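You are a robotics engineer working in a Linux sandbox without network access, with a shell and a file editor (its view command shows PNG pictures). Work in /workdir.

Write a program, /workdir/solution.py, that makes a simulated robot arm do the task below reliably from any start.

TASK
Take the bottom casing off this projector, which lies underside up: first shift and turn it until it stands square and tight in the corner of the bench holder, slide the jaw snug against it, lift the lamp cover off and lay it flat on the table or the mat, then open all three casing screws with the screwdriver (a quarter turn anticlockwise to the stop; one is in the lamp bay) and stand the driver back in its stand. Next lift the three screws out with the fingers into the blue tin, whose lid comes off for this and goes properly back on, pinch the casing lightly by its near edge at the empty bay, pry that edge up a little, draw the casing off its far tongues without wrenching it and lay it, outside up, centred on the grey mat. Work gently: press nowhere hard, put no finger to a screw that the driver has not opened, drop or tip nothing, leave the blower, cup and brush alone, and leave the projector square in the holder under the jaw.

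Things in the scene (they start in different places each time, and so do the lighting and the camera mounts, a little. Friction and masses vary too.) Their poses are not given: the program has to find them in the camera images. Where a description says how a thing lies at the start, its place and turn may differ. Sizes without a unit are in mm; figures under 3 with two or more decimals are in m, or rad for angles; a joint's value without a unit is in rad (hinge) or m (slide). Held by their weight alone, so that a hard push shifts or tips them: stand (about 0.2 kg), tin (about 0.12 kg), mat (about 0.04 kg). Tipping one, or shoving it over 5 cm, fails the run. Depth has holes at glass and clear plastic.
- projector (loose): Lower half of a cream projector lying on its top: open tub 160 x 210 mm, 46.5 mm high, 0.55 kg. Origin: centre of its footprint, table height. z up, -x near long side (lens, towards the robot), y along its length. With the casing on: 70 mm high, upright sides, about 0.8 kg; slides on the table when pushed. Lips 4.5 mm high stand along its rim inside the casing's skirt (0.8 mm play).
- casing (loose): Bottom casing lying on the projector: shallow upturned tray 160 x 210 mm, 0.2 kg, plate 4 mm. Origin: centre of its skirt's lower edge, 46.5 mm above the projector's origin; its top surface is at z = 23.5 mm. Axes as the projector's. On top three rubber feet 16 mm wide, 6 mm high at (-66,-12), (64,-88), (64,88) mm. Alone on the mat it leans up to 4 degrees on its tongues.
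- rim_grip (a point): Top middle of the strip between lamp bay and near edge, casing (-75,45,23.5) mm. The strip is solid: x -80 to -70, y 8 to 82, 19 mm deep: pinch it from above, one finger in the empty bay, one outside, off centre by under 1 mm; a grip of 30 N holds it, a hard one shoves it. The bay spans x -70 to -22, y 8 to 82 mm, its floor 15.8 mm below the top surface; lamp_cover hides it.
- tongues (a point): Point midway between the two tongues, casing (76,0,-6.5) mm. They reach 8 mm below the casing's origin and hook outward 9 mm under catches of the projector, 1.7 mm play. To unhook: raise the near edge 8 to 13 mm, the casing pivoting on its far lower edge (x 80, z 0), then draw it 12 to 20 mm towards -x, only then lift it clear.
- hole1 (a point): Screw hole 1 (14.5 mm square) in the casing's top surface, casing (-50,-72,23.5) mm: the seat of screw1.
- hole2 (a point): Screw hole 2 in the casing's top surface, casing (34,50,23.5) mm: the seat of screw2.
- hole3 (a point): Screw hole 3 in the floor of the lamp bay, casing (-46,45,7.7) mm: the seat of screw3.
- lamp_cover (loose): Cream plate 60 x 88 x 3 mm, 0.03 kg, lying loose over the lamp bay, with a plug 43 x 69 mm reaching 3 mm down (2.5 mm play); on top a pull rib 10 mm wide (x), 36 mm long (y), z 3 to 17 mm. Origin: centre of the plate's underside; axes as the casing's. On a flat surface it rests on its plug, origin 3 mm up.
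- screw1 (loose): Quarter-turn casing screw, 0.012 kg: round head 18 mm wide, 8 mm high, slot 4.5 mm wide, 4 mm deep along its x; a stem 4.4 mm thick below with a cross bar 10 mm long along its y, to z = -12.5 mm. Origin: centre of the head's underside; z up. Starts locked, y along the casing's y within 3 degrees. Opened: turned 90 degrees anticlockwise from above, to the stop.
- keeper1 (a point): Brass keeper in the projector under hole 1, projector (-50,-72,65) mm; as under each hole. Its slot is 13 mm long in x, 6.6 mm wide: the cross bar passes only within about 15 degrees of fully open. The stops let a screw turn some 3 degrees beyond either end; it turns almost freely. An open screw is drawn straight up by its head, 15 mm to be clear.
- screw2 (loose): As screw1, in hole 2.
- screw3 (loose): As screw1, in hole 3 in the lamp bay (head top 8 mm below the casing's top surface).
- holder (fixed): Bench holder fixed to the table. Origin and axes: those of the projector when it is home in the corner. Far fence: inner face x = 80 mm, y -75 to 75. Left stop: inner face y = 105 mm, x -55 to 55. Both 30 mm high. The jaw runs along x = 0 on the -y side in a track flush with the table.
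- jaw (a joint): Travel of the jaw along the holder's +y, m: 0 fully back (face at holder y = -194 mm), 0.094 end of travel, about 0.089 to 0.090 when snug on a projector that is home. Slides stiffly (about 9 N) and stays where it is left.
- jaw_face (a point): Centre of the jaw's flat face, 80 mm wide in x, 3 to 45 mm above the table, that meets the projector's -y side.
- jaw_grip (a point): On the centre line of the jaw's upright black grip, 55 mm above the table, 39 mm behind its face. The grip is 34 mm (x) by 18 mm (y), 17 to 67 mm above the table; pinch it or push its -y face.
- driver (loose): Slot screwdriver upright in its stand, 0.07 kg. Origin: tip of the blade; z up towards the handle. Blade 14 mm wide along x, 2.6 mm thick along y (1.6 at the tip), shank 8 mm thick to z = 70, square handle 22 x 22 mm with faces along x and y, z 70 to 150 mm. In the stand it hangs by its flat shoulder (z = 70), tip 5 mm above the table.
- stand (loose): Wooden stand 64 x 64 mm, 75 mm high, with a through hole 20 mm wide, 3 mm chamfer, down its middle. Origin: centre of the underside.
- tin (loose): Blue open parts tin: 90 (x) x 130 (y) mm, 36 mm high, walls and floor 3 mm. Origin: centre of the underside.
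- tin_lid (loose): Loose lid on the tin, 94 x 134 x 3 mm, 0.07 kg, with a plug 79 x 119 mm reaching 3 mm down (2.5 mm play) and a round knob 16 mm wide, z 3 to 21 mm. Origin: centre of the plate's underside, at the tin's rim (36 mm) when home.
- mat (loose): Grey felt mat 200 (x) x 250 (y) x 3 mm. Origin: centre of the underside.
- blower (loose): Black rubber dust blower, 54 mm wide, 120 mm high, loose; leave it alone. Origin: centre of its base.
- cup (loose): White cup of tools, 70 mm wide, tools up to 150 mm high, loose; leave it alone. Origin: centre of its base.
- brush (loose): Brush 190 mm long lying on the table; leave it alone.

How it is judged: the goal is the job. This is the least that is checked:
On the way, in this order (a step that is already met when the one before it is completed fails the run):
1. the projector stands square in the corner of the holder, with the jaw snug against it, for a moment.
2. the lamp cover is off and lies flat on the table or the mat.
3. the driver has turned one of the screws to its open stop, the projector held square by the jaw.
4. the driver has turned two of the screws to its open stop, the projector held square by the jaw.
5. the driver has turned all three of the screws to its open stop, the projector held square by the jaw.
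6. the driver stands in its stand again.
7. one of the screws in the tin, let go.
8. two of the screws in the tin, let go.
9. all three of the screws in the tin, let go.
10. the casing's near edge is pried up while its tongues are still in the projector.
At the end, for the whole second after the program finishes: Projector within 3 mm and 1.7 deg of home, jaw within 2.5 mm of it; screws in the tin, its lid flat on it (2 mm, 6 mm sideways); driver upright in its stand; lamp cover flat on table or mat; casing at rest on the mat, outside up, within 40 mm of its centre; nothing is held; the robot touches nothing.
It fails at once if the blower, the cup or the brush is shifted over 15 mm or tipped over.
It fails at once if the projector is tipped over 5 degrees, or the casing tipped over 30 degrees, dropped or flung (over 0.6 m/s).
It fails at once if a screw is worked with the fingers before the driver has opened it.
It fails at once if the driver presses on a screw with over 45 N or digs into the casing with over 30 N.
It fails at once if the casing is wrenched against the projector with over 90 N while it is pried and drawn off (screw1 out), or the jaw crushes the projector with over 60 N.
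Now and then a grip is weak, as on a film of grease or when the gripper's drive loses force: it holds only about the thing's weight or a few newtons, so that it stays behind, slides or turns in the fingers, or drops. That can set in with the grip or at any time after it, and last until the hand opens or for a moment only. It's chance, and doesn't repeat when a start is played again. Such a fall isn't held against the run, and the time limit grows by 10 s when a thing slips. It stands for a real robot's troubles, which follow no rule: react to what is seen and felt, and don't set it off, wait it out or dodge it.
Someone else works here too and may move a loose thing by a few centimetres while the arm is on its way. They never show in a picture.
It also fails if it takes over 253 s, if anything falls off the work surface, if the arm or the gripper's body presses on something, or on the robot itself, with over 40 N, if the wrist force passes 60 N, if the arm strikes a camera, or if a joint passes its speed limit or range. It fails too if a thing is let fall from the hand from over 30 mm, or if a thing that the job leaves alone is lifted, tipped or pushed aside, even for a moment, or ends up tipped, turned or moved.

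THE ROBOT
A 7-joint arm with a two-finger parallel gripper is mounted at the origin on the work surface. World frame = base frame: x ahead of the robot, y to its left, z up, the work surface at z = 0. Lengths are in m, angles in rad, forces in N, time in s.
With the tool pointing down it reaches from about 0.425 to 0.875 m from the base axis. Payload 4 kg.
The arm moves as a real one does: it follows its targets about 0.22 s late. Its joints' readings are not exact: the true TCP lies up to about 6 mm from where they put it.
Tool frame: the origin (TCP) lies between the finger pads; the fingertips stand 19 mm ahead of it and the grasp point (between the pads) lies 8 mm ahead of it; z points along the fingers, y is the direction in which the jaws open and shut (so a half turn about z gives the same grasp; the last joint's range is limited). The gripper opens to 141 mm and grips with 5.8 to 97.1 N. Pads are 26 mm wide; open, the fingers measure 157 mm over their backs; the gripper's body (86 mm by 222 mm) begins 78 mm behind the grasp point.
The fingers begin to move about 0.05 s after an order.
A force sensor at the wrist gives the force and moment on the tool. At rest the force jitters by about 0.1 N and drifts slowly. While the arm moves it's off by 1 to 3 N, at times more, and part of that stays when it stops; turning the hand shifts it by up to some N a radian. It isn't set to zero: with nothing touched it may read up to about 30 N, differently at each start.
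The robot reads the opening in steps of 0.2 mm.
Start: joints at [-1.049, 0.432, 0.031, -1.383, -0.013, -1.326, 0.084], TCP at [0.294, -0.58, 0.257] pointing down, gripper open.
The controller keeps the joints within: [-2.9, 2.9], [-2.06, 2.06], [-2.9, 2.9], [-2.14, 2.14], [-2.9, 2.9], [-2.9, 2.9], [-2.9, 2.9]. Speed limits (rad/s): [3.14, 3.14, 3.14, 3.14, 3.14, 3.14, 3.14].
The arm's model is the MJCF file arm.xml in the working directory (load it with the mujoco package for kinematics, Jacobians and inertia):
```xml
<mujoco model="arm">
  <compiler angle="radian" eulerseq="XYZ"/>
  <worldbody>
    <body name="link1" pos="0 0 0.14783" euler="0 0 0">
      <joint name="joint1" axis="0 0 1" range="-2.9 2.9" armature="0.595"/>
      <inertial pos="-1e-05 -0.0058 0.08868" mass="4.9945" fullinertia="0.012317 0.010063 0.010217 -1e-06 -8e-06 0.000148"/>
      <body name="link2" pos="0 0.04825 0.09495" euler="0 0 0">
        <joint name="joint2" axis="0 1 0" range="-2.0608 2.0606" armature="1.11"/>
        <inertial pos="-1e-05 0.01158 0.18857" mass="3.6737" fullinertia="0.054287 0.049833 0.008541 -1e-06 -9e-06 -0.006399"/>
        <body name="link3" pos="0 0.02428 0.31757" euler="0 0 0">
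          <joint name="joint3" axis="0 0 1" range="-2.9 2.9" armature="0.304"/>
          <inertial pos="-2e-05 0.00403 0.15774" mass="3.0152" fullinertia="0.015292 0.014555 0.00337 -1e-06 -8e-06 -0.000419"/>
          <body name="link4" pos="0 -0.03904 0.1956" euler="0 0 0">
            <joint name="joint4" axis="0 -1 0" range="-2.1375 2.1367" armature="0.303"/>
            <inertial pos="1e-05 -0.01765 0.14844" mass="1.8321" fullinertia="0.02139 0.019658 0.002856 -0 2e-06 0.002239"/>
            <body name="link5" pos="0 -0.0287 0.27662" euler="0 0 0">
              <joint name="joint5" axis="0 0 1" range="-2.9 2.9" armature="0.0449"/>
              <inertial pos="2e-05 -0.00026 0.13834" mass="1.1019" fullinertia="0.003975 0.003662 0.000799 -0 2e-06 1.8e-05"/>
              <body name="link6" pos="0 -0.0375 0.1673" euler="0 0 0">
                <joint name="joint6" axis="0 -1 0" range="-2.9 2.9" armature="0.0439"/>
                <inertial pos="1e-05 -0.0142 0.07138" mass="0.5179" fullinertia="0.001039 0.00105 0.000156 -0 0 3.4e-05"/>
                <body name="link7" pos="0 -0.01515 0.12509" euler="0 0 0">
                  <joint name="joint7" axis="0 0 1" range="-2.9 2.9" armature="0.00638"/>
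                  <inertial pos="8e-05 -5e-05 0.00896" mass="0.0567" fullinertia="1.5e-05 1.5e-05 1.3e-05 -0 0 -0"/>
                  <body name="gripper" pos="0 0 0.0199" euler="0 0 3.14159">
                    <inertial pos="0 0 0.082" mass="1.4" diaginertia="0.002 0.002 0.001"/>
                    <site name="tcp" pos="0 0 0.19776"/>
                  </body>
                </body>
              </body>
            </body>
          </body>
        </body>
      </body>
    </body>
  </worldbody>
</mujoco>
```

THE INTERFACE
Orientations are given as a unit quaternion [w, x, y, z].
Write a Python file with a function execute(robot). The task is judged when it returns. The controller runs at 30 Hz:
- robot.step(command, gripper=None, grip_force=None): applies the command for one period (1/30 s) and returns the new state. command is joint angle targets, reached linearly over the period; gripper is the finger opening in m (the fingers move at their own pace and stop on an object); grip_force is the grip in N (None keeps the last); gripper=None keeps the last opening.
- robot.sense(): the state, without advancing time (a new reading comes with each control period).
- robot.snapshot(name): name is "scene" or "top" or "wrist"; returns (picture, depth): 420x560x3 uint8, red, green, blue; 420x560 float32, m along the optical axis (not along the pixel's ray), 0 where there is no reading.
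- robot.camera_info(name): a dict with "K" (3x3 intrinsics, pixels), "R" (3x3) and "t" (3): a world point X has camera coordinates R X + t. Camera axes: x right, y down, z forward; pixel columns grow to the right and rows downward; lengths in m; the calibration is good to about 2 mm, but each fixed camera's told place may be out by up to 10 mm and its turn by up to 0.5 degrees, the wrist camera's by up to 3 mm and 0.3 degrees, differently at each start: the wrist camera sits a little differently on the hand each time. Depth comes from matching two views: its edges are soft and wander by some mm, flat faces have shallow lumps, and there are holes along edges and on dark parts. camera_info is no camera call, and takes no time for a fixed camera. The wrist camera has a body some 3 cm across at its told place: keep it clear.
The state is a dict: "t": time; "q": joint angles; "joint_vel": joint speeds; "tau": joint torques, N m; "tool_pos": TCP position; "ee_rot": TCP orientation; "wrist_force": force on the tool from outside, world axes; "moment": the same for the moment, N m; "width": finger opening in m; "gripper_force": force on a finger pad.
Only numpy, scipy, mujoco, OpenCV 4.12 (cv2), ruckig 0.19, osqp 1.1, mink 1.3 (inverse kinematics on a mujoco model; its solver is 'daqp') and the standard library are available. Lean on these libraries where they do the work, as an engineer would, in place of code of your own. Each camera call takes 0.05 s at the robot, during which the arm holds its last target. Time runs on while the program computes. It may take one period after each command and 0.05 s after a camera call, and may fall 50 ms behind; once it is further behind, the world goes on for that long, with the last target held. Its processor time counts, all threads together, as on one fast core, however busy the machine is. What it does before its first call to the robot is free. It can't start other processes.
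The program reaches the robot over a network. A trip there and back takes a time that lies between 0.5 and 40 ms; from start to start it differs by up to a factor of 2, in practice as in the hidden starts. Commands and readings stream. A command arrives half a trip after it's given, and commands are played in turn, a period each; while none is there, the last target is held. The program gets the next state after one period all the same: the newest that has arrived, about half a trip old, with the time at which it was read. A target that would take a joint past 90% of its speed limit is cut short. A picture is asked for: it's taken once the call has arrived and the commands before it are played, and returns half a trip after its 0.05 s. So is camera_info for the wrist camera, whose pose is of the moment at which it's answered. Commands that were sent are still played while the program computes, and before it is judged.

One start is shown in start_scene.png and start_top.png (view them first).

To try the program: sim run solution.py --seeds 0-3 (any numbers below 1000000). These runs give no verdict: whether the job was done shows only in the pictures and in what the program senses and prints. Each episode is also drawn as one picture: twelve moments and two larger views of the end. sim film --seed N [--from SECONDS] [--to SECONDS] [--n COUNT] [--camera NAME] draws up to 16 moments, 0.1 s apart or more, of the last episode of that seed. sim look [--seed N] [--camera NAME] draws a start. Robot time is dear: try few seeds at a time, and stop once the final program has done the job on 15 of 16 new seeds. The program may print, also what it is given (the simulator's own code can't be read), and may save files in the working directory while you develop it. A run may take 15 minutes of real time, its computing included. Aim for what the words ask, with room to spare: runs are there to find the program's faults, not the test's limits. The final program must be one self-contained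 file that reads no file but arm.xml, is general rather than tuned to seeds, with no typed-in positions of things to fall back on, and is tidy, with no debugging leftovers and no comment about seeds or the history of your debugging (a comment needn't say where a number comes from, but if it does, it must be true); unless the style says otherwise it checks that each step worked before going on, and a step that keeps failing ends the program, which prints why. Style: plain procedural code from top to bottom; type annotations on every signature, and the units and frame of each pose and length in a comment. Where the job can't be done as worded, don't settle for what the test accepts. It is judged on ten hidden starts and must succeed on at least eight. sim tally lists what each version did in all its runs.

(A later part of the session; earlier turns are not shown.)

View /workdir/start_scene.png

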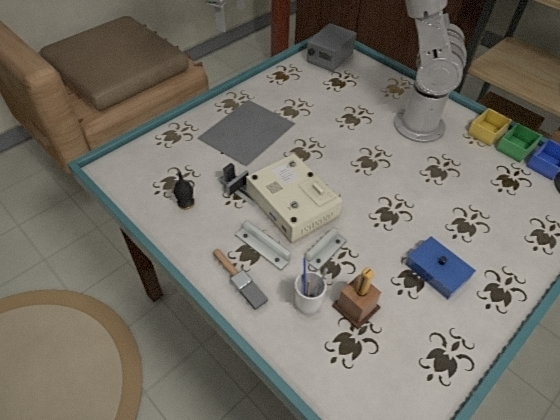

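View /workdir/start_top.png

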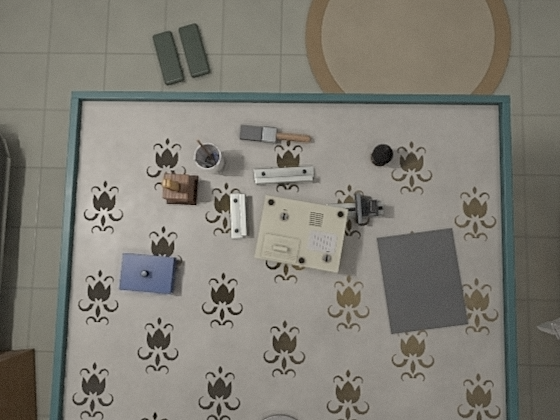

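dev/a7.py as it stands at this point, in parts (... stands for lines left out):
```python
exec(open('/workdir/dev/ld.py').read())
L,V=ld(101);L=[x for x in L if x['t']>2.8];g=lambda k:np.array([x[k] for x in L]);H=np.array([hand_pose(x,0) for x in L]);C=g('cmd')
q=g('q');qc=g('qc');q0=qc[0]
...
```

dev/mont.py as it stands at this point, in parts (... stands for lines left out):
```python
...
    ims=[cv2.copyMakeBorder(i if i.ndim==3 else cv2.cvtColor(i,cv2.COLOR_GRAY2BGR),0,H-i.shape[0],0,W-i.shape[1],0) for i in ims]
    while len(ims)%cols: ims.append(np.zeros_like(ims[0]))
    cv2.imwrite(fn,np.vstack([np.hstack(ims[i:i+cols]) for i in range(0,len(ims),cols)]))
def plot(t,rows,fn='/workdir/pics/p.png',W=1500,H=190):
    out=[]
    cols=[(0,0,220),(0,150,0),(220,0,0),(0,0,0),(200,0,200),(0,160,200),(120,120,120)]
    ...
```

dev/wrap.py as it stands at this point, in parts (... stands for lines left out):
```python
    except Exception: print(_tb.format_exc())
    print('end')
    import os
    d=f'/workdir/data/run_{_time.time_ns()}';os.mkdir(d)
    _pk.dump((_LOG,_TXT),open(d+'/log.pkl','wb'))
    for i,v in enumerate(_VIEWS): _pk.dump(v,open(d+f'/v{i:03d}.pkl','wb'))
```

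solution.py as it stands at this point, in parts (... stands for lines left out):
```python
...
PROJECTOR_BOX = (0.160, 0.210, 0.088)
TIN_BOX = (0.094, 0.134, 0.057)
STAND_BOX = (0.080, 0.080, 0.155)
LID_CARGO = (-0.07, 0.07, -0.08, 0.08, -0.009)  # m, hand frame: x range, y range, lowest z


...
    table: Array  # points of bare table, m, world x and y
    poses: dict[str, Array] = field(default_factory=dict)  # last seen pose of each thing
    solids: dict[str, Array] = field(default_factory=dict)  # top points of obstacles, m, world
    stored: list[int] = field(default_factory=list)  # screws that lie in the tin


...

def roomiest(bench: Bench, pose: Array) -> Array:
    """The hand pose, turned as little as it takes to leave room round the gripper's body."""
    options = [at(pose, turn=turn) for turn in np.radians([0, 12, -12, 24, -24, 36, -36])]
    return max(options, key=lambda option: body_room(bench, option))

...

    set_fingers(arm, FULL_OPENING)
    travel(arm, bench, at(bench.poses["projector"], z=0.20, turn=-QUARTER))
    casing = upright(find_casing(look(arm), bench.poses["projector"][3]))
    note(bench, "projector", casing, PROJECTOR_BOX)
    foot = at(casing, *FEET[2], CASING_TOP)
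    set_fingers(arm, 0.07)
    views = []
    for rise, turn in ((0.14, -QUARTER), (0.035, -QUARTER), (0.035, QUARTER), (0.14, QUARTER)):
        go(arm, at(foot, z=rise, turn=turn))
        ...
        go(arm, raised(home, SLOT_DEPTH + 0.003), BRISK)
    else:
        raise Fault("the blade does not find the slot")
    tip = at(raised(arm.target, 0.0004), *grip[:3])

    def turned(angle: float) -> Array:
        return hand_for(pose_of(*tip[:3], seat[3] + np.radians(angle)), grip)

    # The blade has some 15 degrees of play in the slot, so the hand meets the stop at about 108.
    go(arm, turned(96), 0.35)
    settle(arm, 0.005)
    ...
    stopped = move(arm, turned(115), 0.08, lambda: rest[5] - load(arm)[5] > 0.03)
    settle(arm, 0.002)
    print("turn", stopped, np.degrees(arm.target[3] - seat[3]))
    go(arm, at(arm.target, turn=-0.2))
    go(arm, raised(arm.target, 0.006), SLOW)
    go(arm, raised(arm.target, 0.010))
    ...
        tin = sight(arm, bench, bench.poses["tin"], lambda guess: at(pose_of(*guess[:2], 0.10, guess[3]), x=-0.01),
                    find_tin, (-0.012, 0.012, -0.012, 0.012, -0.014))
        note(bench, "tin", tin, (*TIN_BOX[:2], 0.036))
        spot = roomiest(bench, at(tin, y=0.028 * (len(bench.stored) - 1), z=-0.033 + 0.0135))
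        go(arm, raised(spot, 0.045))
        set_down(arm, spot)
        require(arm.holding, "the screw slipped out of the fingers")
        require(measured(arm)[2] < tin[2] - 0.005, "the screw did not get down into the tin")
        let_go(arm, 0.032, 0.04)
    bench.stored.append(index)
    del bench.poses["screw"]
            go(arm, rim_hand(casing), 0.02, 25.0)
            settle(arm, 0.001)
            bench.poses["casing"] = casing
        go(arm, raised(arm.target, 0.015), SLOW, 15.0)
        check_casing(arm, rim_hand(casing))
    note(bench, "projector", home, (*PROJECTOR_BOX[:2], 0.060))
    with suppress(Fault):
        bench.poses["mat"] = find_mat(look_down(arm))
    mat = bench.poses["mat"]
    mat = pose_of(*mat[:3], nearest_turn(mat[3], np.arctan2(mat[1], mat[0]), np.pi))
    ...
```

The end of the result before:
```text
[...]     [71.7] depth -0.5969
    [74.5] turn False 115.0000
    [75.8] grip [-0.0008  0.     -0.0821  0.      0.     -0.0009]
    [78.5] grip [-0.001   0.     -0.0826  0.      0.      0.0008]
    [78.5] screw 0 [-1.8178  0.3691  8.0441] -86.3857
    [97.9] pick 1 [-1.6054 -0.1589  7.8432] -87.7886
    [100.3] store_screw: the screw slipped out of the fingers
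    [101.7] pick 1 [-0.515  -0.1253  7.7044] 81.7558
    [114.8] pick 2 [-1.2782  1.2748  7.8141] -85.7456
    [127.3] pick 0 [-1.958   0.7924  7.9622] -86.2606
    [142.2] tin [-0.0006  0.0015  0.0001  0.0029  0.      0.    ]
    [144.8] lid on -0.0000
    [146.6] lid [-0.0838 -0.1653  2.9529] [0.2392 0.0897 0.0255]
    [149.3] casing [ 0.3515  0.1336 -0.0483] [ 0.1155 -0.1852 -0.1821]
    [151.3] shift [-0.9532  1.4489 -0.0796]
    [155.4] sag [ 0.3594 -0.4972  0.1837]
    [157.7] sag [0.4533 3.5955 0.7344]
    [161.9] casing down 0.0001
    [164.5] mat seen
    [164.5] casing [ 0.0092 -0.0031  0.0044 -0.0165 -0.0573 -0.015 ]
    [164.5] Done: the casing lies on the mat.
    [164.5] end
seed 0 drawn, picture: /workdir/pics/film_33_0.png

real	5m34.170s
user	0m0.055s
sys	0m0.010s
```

View /workdir/pics/film_33_0.png

```bash
cd /workdir; python - <<'E'
exec(open('/workdir/dev/ld.py').read())
L,V=ld(0)
print([(i,round(v.t,1),v.fn[0]) for i,v in enumerate(V)][20:])
mont([lab(V[i],i) for i in range(len(V)-12,len(V))],4)
trace(L,152,165);os.rename('pics/p.png','pics/p2.png');trace(L,97.5,106)
E
```

View /workdir/pics/m.png

View /workdir/pics/p2.png

View /workdir/pics/p.png

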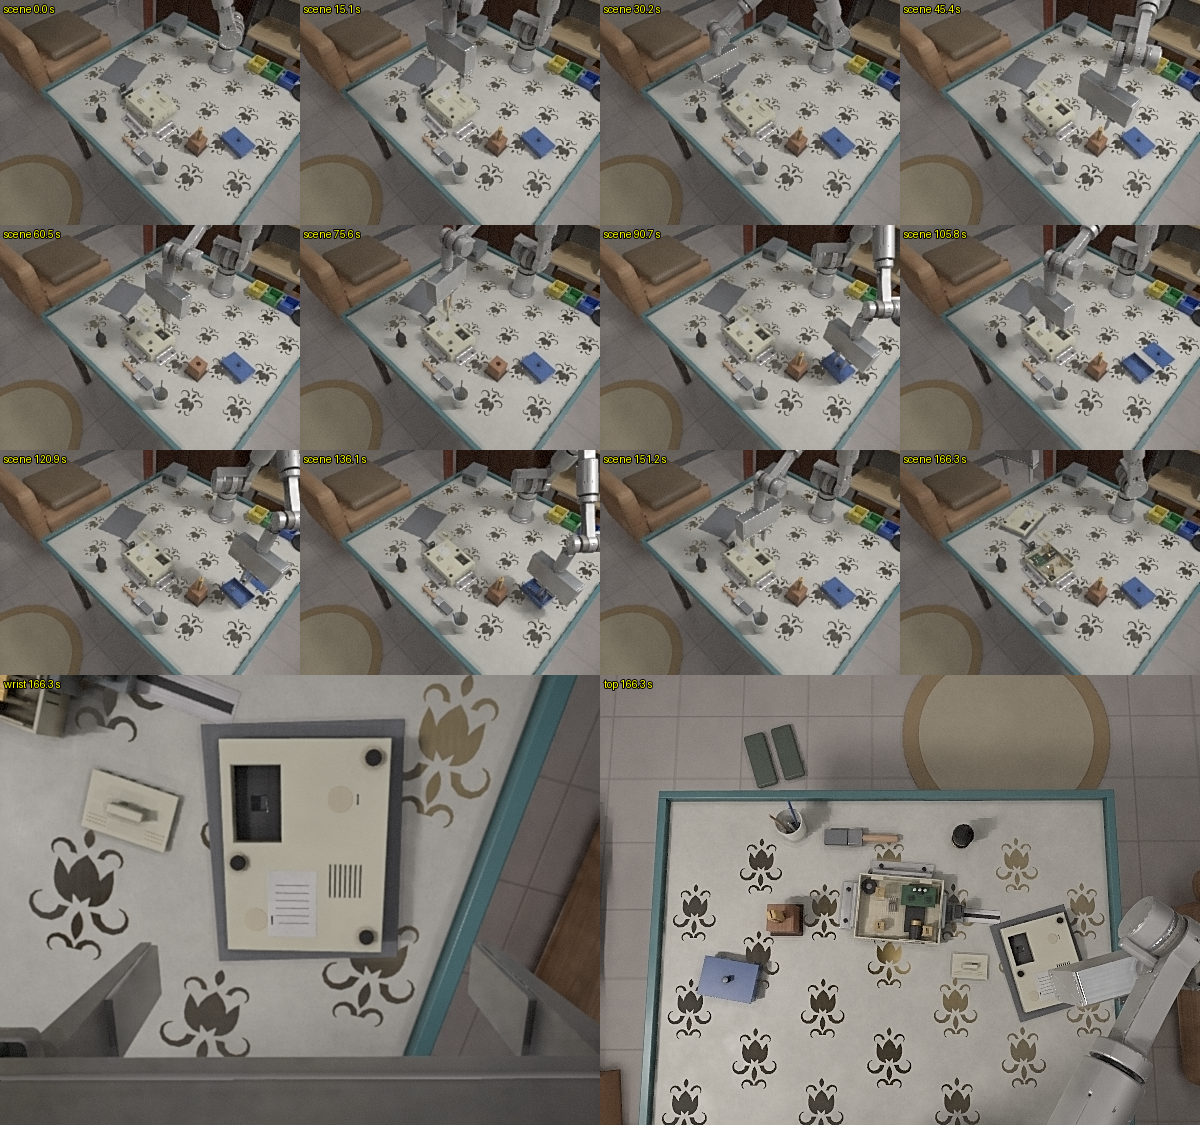

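```text
[(20, 81.1, 'sight'), (21, 81.2, 'return_driver'), (22, 87.0, 'sight'), (23, 88.8, 'sight'), (24, 97.9, 'store_screw'), (25, 101.7, 'store_screw'), (26, 108.7, 'sight'), (27, 114.8, 'store_screw'), (28, 121.0, 'sight'), (29, 127.3, 'store_screw'), (30, 133.7, 'sight'), (31, 137.9, 'sight'), (32, 142.2, 'sight'), (33, 146.6, 'sight'), (34, 149.3, 'sight'), (35, 151.3, 'pinch_rim'), (36, 155.4, 'check_casing'), (37, 157.7, 'check_casing'), (38, 157.7, 'remove_casing'), (39, 164.5, 'remove_casing')]
```

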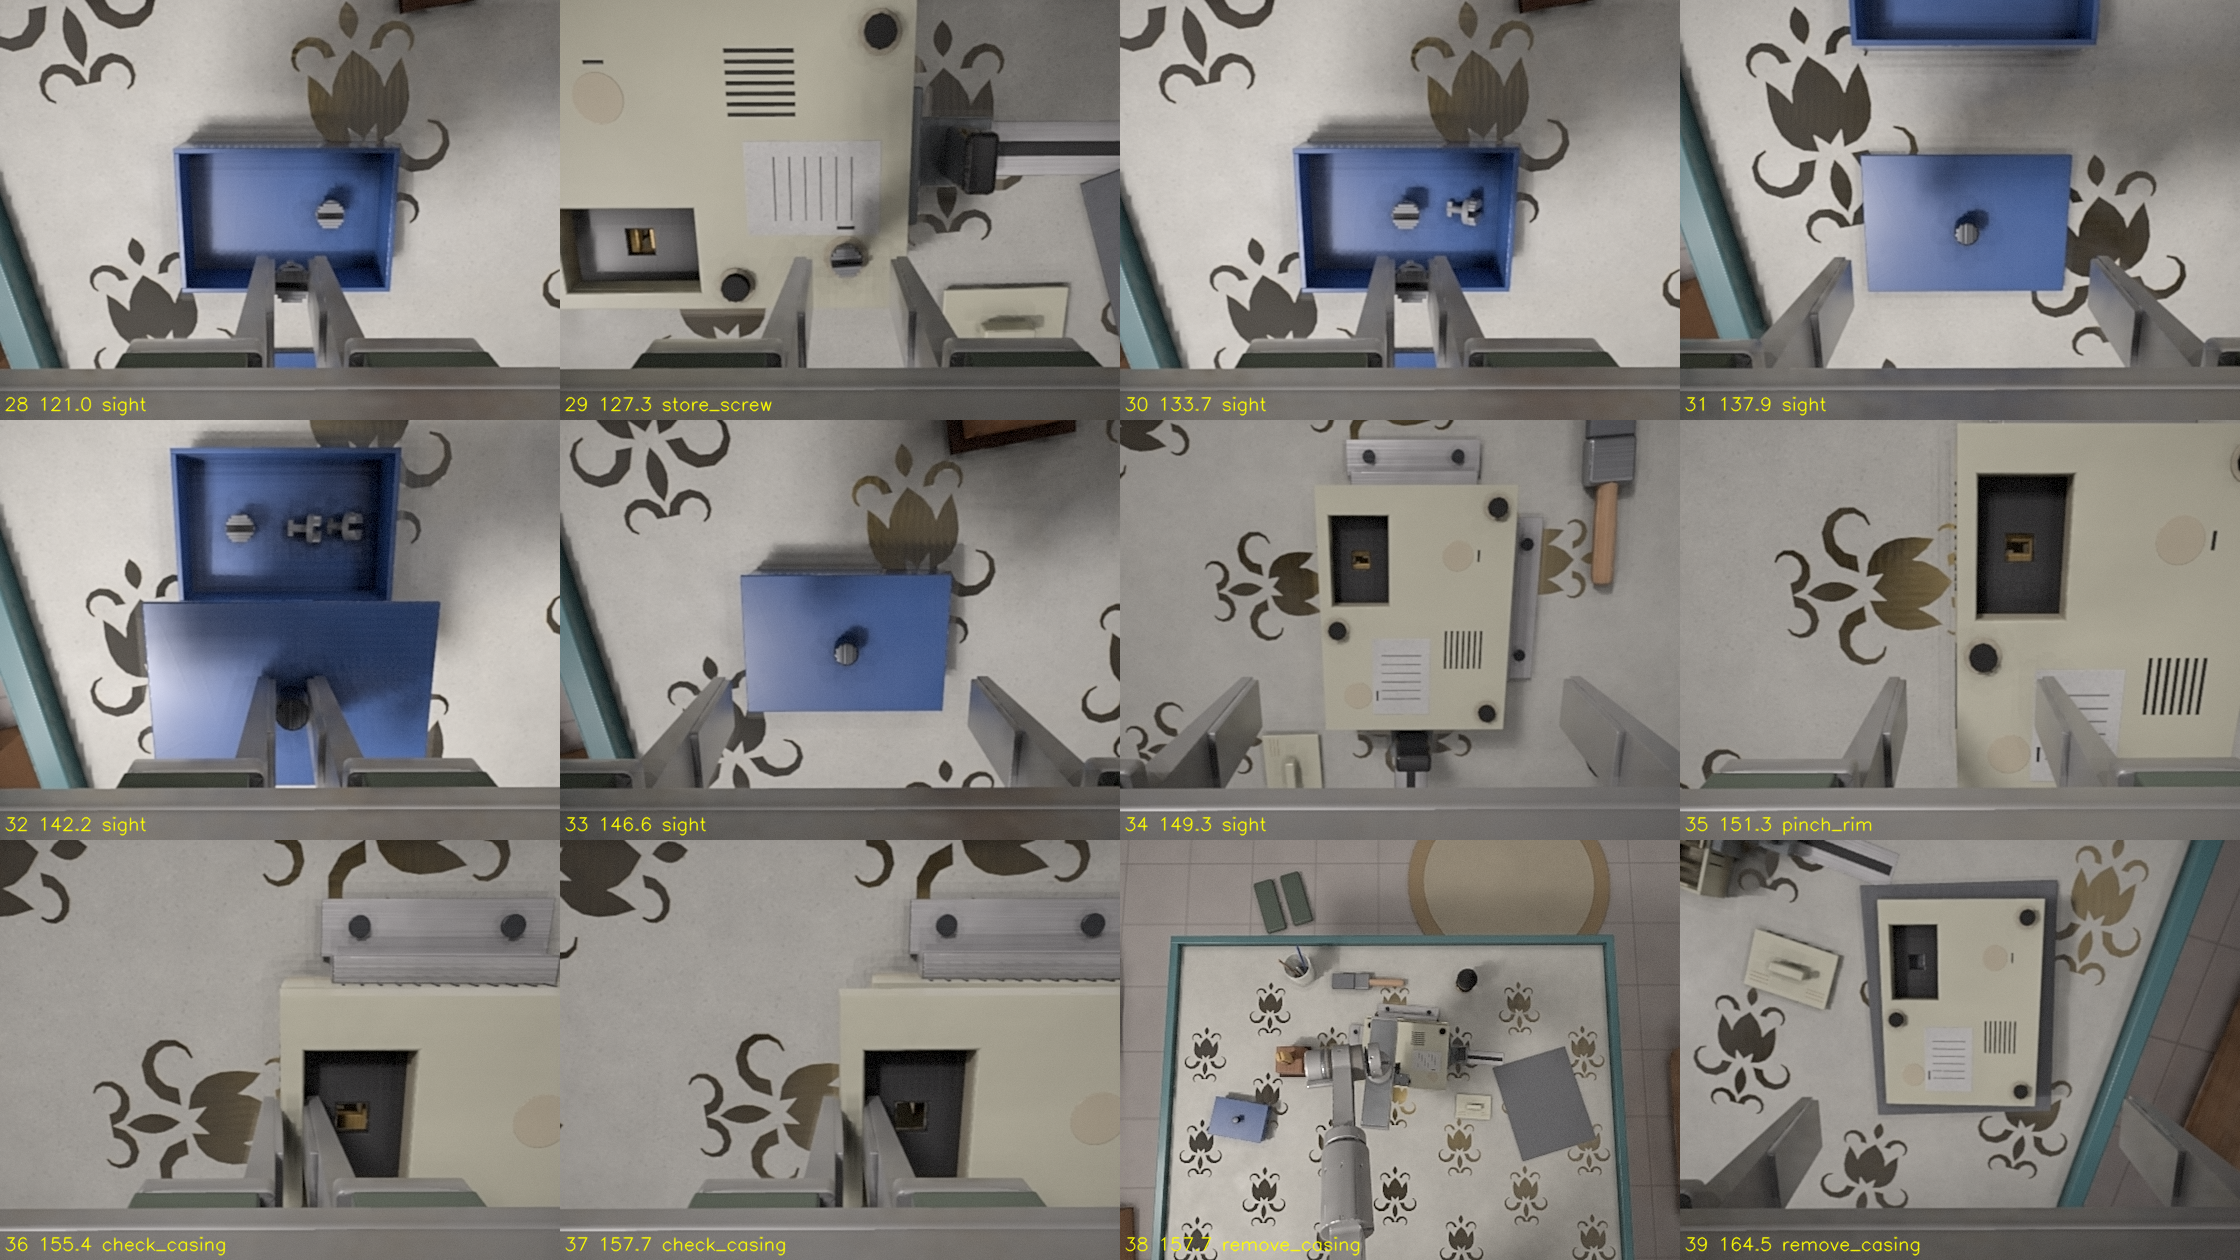

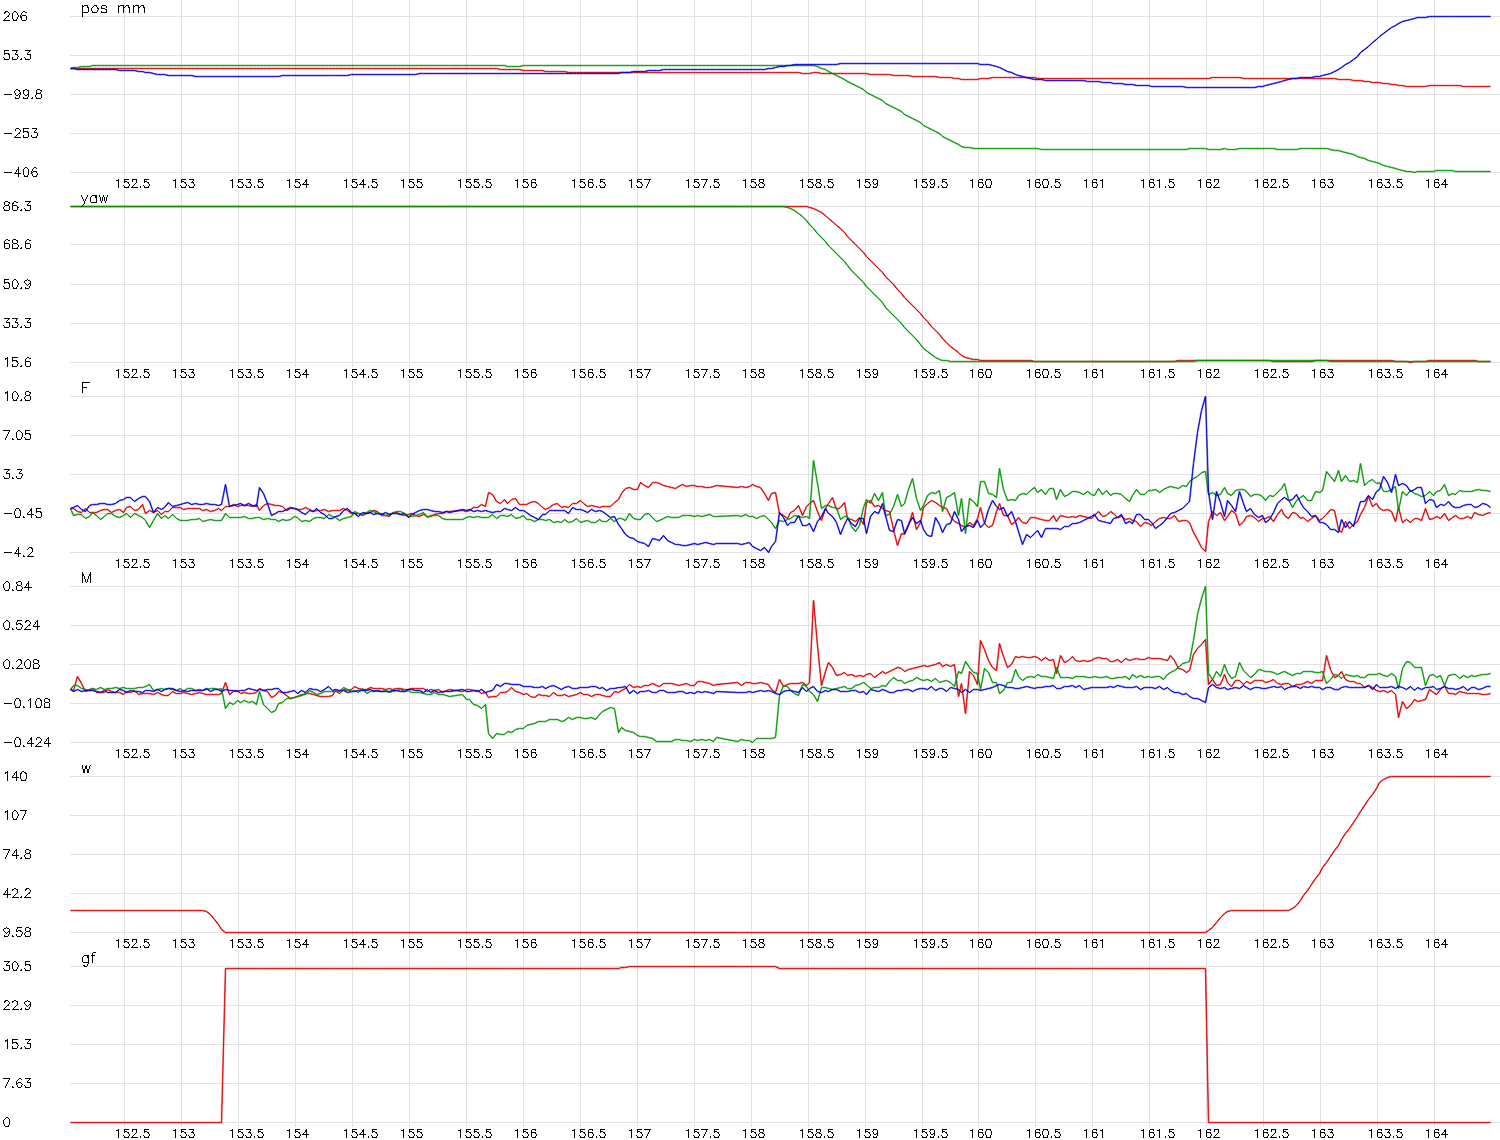

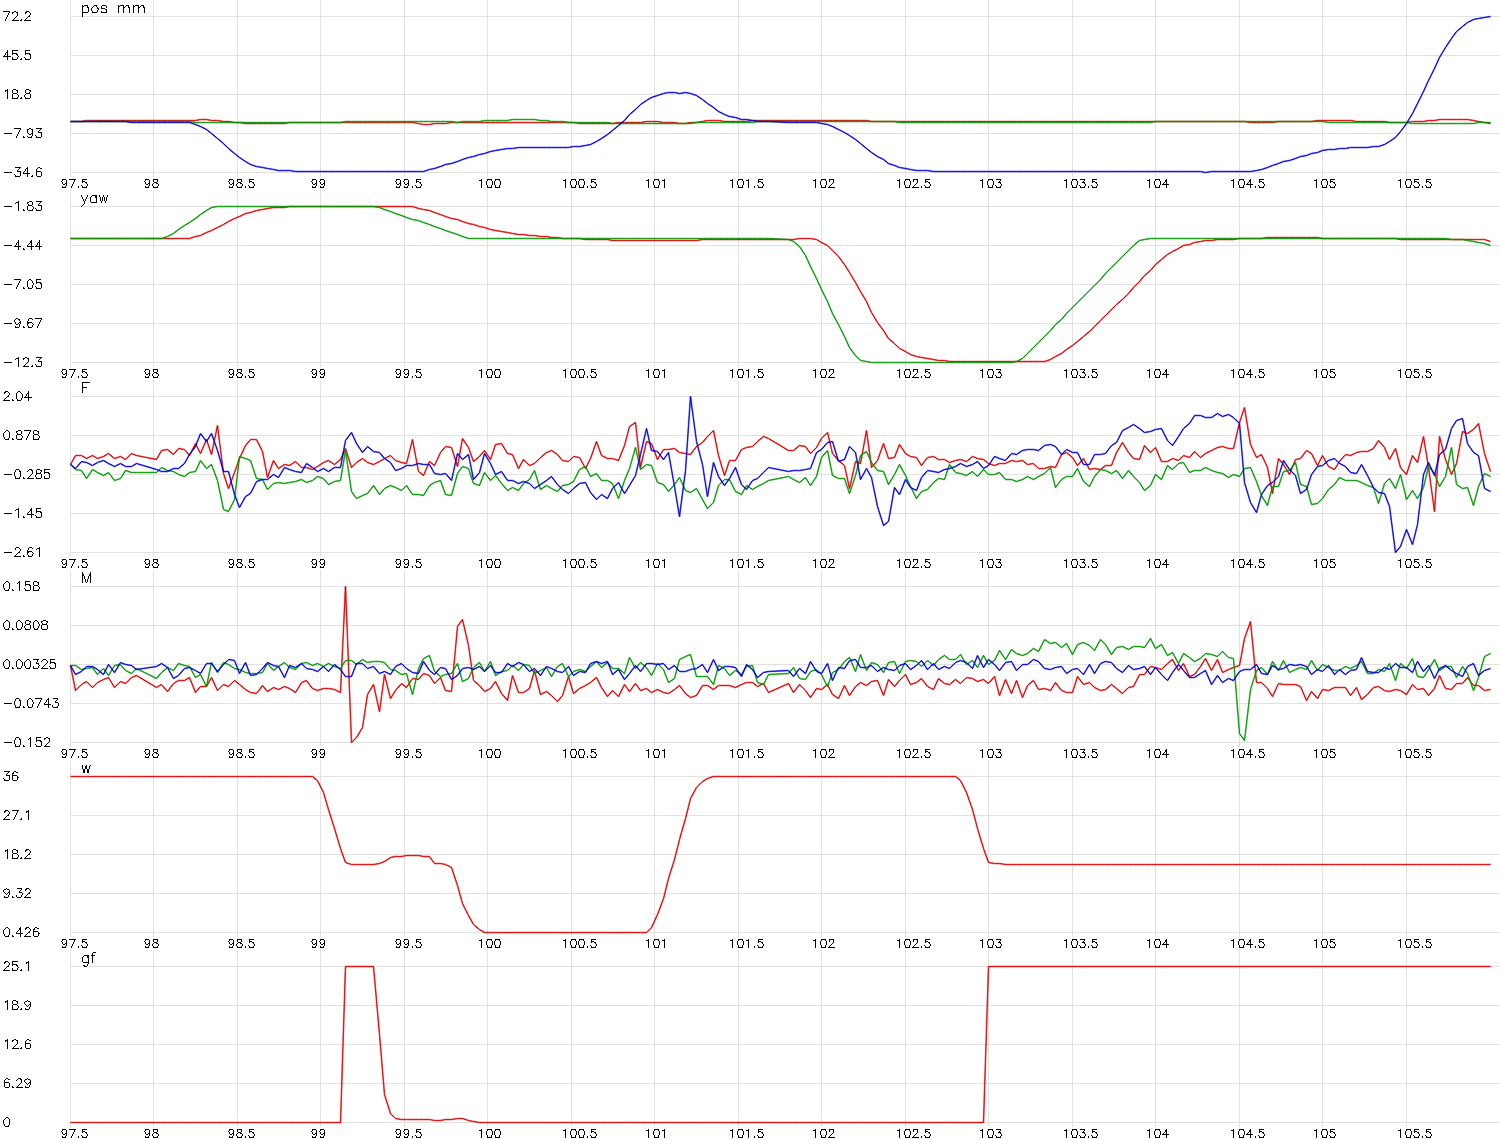

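```bash
cd /workdir; python - <<'E'
exec(open('/workdir/dev/ed.py').read())
rep('''        spot = roomiest(bench, at(tin, y=0.028 * (len(bench.stored) - 1), z=-0.033 + 0.0135))''','''        spot = roomiest(bench, at(tin, *TIN_PLACES[len(bench.stored)], -0.033 + 0.0135))''')
rep('let_go(arm, 0.032, 0.04)','let_go(arm, 0.027, 0.04)')
rep('[0, 12, -12, 24, -24, 36, -36]','[0, 10, -10, 20, -20, 30, -30]')
rep('LID_CARGO = ','TIN_PLACES = ((0.015, -0.028), (0.015, 0.028), (-0.015, 0.0))  # m, tin frame: where the screws go\nLID_CARGO = ')
cut('    # The blade has some','    go(arm, at(arm.target, turn=-0.2))','''    # The blade has some 15 degrees of play in the slot, so the screw meets its stop at about 108.
    rest = load(arm)
    move(arm, turned(114), 0.27, lambda: rest[5] - load(arm)[5] > 0.25)
    settle(arm, 0.002)
''')
cut('    tip = at(raised(arm.target, 0.0004)','    # The blade has some','''    tip = at(raised(arm.target, 0.0004), *grip[:3])
''')
rep('move(arm, turned(114),','move(arm, hand_for(pose_of(*tip[:3], seat[3] + np.radians(114)), grip),')
rep('''    stored: list''','''    top_error: Array = field(default_factory=lambda: np.zeros(6))  # pose seen from the top less the true one
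    stored: list''')
rep('''    casing = upright(find_casing(look(arm), bench.poses["projector"][3]))
    note(bench, "projector", casing, PROJECTOR_BOX)
    foot''','''    casing = upright(find_casing(look(arm), bench.poses["projector"][3]))
    if 0.0 == bench.top_error[0] and apart(casing, bench.poses["projector"]) < 0.016:
        bench.top_error[:2] = (bench.poses["projector"] - casing)[:2]
    note(bench, "projector", casing, PROJECTOR_BOX)
    foot''')
rep('find_mat(look_down(arm))','find_mat(look_down(arm)) - bench.top_error')
rep('go(arm, raised(arm.target, 0.015), SLOW, 15.0)','go(arm, raised(arm.target, 0.024), SLOW, 15.0)')
save()
s=open('dev/wrap.py').read()
s=s.replace("os.mkdir(d)","os.mkdir(d);_b.print('DIR',d)")
open('dev/wrap.py','w').write(s)
E
cat > dev/go.sh <<'E'
#!/bin/bash
# usage: go.sh seeds [extra.py]
cd /workdir; r=dev/run_$$.py; cat solution.py dev/wrap.py $2 > $r
sim run $r --seeds $1 > dev/out_$$.txt; rm $r
python - <<P
import re,os,shutil
t=open('dev/out_$$.txt').read()
for b in re.split(r'(?m)^(?=seed \d+: )',t):
    m=re.match(r'seed (\d+):',b);d=re.search(r'DIR (\S+)',b)
    if m and d: shutil.rmtree(f'data/s{m[1]}',ignore_errors=True);os.rename(d[1],f'data/s{m[1]}')
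print(re.sub(r'.*DIR .*\n','',t))
P
E
time dev/go.sh 3-6
```

```text
seed 3: ran (176.98 s, 0.97 s of it while the program computed)
  peaks (forces smoothed over 0.04 s; joint_speed as a share of its limit): {'wrist_N': 23.54, 'joint_speed': 0.73}; upsets: ['mat was moved 25 mm at 0.9 s']
  printed:
    [13.2] calib [[   0.4449    1.3806 -135.7029]  [   0.5072    1.1394  -30.9812]] 0.0005 0.9963 3
    [14.5] seat -54.6978 -39.9433 7.3858
    [18.9] shove True -0.5892
    [24.2] shove True 1.2734
    [27.1] seat -0.2313 0.8964 -0.2275
    [33.6] shove True 1.9329
    [42.8] cover [ 0.5007 -0.1809  0.006   0.0246 -0.005  -0.0068]
    [49.1] grip [-0.0003  0.     -0.0816  0.      0.     -0.0063]
    [52.0] grip [-0.0008  0.     -0.0824  0.      0.     -0.001 ]
    [52.0] screw 1 [0.7011 0.7676 8.0416] 1.6507
    [52.0] screw 0 [0.5771 0.7032 7.998 ] -2.1845
    [54.1] depth -1.1875
    [57.6] grip [-0.0006  0.     -0.0818  0.      0.     -0.0027]
    [60.6] grip [-0.0005  0.     -0.082   0.      0.     -0.0043]
    [60.6] screw 2 [0.0049 1.4242 7.9965] -1.0518
    [60.6] screw 0 [0.74   1.4896 8.037 ] -1.6735
    [60.6] screw 1 [-0.1947  0.9798  8.0311] -86.2561
    [62.6] depth -0.7306
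    [66.0] grip [-0.001   0.     -0.0822  0.      0.      0.0005]
    [69.5] grip [-0.0005  0.     -0.0819  0.      0.     -0.0045]
    [69.5] screw 0 [-1.0063  1.2461  8.0666] -1.6956
    [69.5] screw 2 [-2.0831  0.0387  7.8828] -86.6889
    [71.3] depth -0.7327
    [74.7] grip [-0.0008  0.     -0.082   0.      0.     -0.001 ]
    [77.3] grip [-0.001   0.     -0.0824  0.      0.      0.0007]
    [77.3] screw 0 [-1.8799  0.1648  8.0184] -86.3274
    [96.2] pick 1 [-0.2051 -0.0438  7.8519] -86.0791
    [107.6] pick 2 [-0.7893  0.9018  7.8057] -86.4730
    [119.1] pick 0 [-2.006   0.5446  7.9016] -86.6236
    [133.7] replace_lid: it cannot be seen from close by
    [143.1] tin [-0.0008  0.0008  0.0005 -0.0001  0.      0.    ]
    [146.2] lid on -0.0003
    [150.8] lid [-0.4508 -0.3108  2.6243] [-0.1321 -0.0161  0.0024]
    [153.0] casing [ 0.3298 -0.1757 -0.1341] [ 0.0458 -0.2037 -0.2263]
    [154.6] shift [-1.2148  0.8283 -0.0654]
    [158.7] sag [ 0.3577 -0.4948  0.1795]
    [160.6] remove_casing: it slipped out of the fingers
    [163.0] casing [-16.3662   0.1839  -0.0891] [-0.3739 -0.2068 -0.2202]
    [164.6] shift [-1.2392  0.8306 -0.1347]
    [167.9] sag [0.3995 1.8674 0.6837]
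    [172.2] casing down -0.0001
    [175.3] mat seen
    [175.3] casing [-0.0023  0.0093  0.0042 -0.0224 -0.0575 -0.0116]
    [175.3] Done: the casing lies on the mat.
    [175.3] end
seed 4: ran (167.51 s, 0.59 s of it while the program computed)
  peaks (forces smoothed over 0.04 s; joint_speed as a share of its limit): {'wrist_N': 23.05, 'joint_speed': 0.73}
  printed:
    [12.9] calib [[   0.6568    1.1138 -135.664 ]  [   0.7997    1.046   -30.8008]] -0.0035 0.9969 3
    [14.2] seat -56.1471 -28.1301 11.7469
    [18.6] shove True -1.0725
    [23.6] shove True 0.7560
    [26.5] seat -0.7745 1.0466 -0.1774
    [32.6] shove True 1.4003
    [37.1] remove_cover: it slipped out of the fingers
    [45.6] cover [ 0.521  -0.1777  0.0061 -0.0579  0.0018  0.0021]
    [52.5] grip [-0.0001  0.     -0.0812  0.      0.     -0.0074]
    [55.6] grip [-0.0002  0.     -0.081   0.      0.     -0.0066]
    [55.6] screw 1 [-0.6769 -0.2073  8.177 ] 0.0717
    [55.6] screw 0 [-0.3486 -0.6249  8.088 ] 1.2080
    [57.6] depth 0.6263
    [61.1] grip [-0.      0.     -0.081   0.      0.     -0.0075]
    [64.2] grip [-0.0001  0.     -0.0811  0.      0.     -0.0076]
    [64.2] screw 2 [-0.9938  0.9195  8.2191] -1.0158
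    [64.2] screw 0 [-0.0734  0.4375  8.1694] 0.9500
    [64.2] screw 1 [-1.8554  0.9422  8.3188] -87.4704
    [66.0] depth 0.3997
    [69.4] grip [ 0.0006  0.     -0.0824  0.      0.     -0.0109]
    [73.2] grip [ 0.0005  0.     -0.0827  0.      0.     -0.0099]
    [73.2] screw 0 [-1.8076  0.6844  8.3324] 1.4014
    [73.2] screw 2 [-3.6881  0.3139  8.1008] -89.1414
    [75.2] depth -1.3348
    [78.5] grip [ 0.0002  0.     -0.0834  0.      0.     -0.007 ]
    [81.2] grip [ 0.0004  0.     -0.0826  0.      0.     -0.0104]
    [81.2] screw 0 [-2.9248 -0.6657  8.2449] -86.8927
    [100.7] pick 1 [-2.1147 -1.0247  8.1091] -87.5310
    [112.6] pick 2 [-2.3549  0.0301  8.0815] -88.9083
    [124.1] pick 0 [-3.2861 -0.0167  8.2212] -86.6940
    [137.0] replace_lid: it slipped out of the fingers
    [143.5] tin [-0.0009  0.0006  0.0003 -0.      0.      0.    ]
    [146.0] lid on -0.0003
    [147.8] lid [-0.2992 -0.4445  2.8895] [-0.0506  0.0237 -0.0852]
    [150.5] casing [-0.1558 -0.2282 -0.1737] [-0.0143 -0.1143 -0.1744]
    [152.0] shift [-1.102   1.1808  0.2165]
    [156.2] sag [ 0.3294 -0.5302  0.3886]
    [158.6] sag [0.1909 6.4252 0.6301]
    [162.8] casing down -0.0000
    [165.9] mat seen
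    [165.9] casing [-0.0045  0.0052  0.0038 -0.0239 -0.058  -0.0122]
    [165.9] Done: the casing lies on the mat.
    [165.9] end
seed 5: ran (177.47 s, 0.71 s of it while the program computed)
  peaks (forces smoothed over 0.04 s; joint_speed as a share of its limit): {'wrist_N': 23.07, 'joint_speed': 0.73}
  printed:
    [13.6] calib [[   2.1316    0.0483 -135.5743]  [   2.1716    0.2126  -30.743 ]] -0.0025 0.9978 3
    [14.8] seat -55.9233 -42.7222 -14.5442
    [19.3] shove True -0.7912
    [24.7] shove True 0.7331
    [27.5] seat 0.5757 0.7319 -0.1495
    [33.8] shove True 1.3704
    [43.0] cover [ 0.4479  0.1649  0.0061 -0.0463  0.0024 -0.0055]
    [49.3] grip [-0.0017  0.     -0.0828  0.      0.      0.0036]
    [52.2] grip [-0.0009  0.     -0.082   0.      0.     -0.0022]
    [52.2] screw 1 [0.1171 0.5825 8.2655] 0.8886
    [52.2] screw 0 [0.8934 0.5079 7.987 ] 1.1910
    [54.4] depth -0.8434
    [57.9] grip [-0.0015  0.     -0.0826  0.      0.      0.0036]
    [60.8] grip [-0.001   0.     -0.0821  0.      0.     -0.0011]
    [60.8] screw 2 [0.3728 1.2216 8.0998] 2.3822
    [60.8] screw 0 [-0.5252  1.0421  8.1684] 0.4546
    [60.8] screw 1 [-0.3939  0.0656  8.2577] -87.0323
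    [63.1] depth -0.8050
    [66.5] grip [-0.001   0.     -0.082   0.      0.     -0.0009]
    [69.9] grip [-0.0007  0.     -0.0817  0.      0.     -0.0032]
    [69.9] screw 0 [-0.7577  0.6146  8.3087] 1.3597
    [69.9] screw 2 [-1.29   -0.4013  8.1312] -87.4427
    [71.8] depth -0.5710
    [75.2] grip [-0.0007  0.     -0.0821  0.      0.     -0.0028]
    [77.8] grip [-0.0009  0.     -0.082   0.      0.     -0.002 ]
    [77.8] screw 0 [-1.3531 -0.1566  8.2457] -84.6002
    [96.9] pick 1 [-0.6008 -0.756   8.0628] -86.5900
    [108.0] pick 2 [-0.3274  0.4722  8.1164] -85.6770
    [119.9] pick 0 [-1.4905  0.2391  8.2028] -83.1645
    [132.1] replace_lid: the lid's knob is not to be seen
    [136.1] replace_lid: the lid's knob is not to be seen
    [143.5] tin [-0.0007  0.0006  0.0005 -0.0005  0.      0.    ]
    [146.4] lid on -0.0002
    [148.3] lid [ 0.2769 -0.4598  2.8129] [ 0.1076  0.1632 -0.0777]
    [150.7] casing [-0.322  -0.1121 -0.0797] [ 0.0334 -0.0758 -0.1209]
    [152.4] shift [-0.6849  0.6022  0.1739]
    [156.4] sag [ 0.1752 -0.3534  0.1808]
    [159.7] sag [ 7.8762 24.683   7.8417]
    [161.7] remove_casing: the casing slid in the fingers
    [164.3] casing [-16.7547   0.0373  -0.0841] [-0.4592 -0.0877 -0.1192]
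    [165.8] shift [-0.623   0.7903  0.0924]
    [169.1] sag [0.1816 1.503  0.7337]
    [173.2] casing down -0.0001
    [175.8] mat seen
    [175.8] casing [-0.0049  0.0019  0.0039 -0.029  -0.0549 -0.0195]
    [175.8] Done: the casing lies on the mat.
    [175.8] end
seed 6: ran (164.58 s, 0.83 s of it while the program computed)
  peaks (forces smoothed over 0.04 s; joint_speed as a share of its limit): {'wrist_N': 24.55, 'joint_speed': 0.73}
  printed:
    [13.6] calib [[   0.0742    0.4079 -135.7766]  [   0.1058    0.2403  -30.9193]] 0.0012 0.9962 3
    [14.8] seat -46.8971 -32.8995 5.6201
    [18.9] shove True -0.6144
    [25.2] shove True 1.1898
    [28.1] seat -0.5237 1.0804 -0.2017
    [34.7] shove True 1.8504
    [43.8] cover [ 0.462   0.2049  0.0061  0.0028 -0.0026 -0.0064]
    [50.9] grip [-0.0009  0.     -0.0818  0.      0.      0.0006]
    [53.5] grip [-0.001   0.     -0.0823  0.      0.      0.0016]
    [53.5] screw 1 [0.5613 0.04   8.2233] 1.4301
    [53.5] screw 0 [ 0.6605 -0.3708  8.2168] 0.4406
    [56.2] depth -0.8553
    [59.7] grip [-0.0008  0.     -0.0819  0.      0.      0.0007]
    [62.6] grip [-0.001   0.     -0.0823  0.      0.      0.0014]
    [62.6] screw 2 [0.6097 1.0797 8.069 ] -1.0177
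    [62.6] screw 0 [0.2962 0.873  8.2015] 0.3394
    [62.6] screw 1 [-0.3558  1.0028  8.0393] -87.3140
    [64.9] depth -0.6909
    [68.3] grip [-0.0004  0.     -0.0816  0.      0.     -0.003 ]
    [71.3] grip [-0.0008  0.     -0.0822  0.      0.     -0.0001]
    [71.3] screw 0 [-1.0079  0.6037  8.2002] 0.0715
    [71.3] screw 2 [-2.1585 -0.5261  7.9363] -86.0432
    [73.1] depth -0.6846
    [76.6] grip [-0.0004  0.     -0.0816  0.      0.     -0.0033]
    [79.2] grip [-0.0008  0.     -0.0817  0.      0.     -0.0007]
    [79.2] screw 0 [-1.7332  0.0449  8.118 ] -85.6057
    [101.5] pick 1 [-0.6011 -1.0911  8.0515] -87.3608
    [111.4] pick 2 [-0.8846  0.7223  8.0727] -86.1443
    [123.2] pick 0 [-1.8443  0.1714  8.1613] -85.5330
    [140.9] tin [-0.0006  0.0008  0.0002  0.001   0.      0.    ]
    [143.4] lid on -0.0003
    [145.2] lid [-0.5465 -0.1274  2.7484] [0.073  0.0625 0.0284]
    [147.4] casing [ 0.2911 -0.1186 -0.0267] [ 0.0275 -0.1908 -0.1867]
    [149.0] shift [-1.0178  1.3837  0.0278]
    [153.0] sag [ 0.1912 -0.4555  0.0557]
    [155.6] sag [0.2773 3.6551 0.4727]
    [159.8] casing down 0.0001
    [162.8] mat seen
    [162.8] casing [-0.0018  0.0018  0.0041 -0.0208 -0.0559 -0.0202]
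    [162.8] Done: the casing lies on the mat.
    [162.8] end
seed 3 drawn, picture: /workdir/pics/film_37_3.png
seed 4 drawn, picture: /workdir/pics/film_37_4.png
seed 5 drawn, picture: /workdir/pics/film_37_5.png
seed 6 drawn, picture: /workdir/pics/film_37_6.png
4 run


real	5m44.344s
user	0m0.068s
sys	0m0.025s
```

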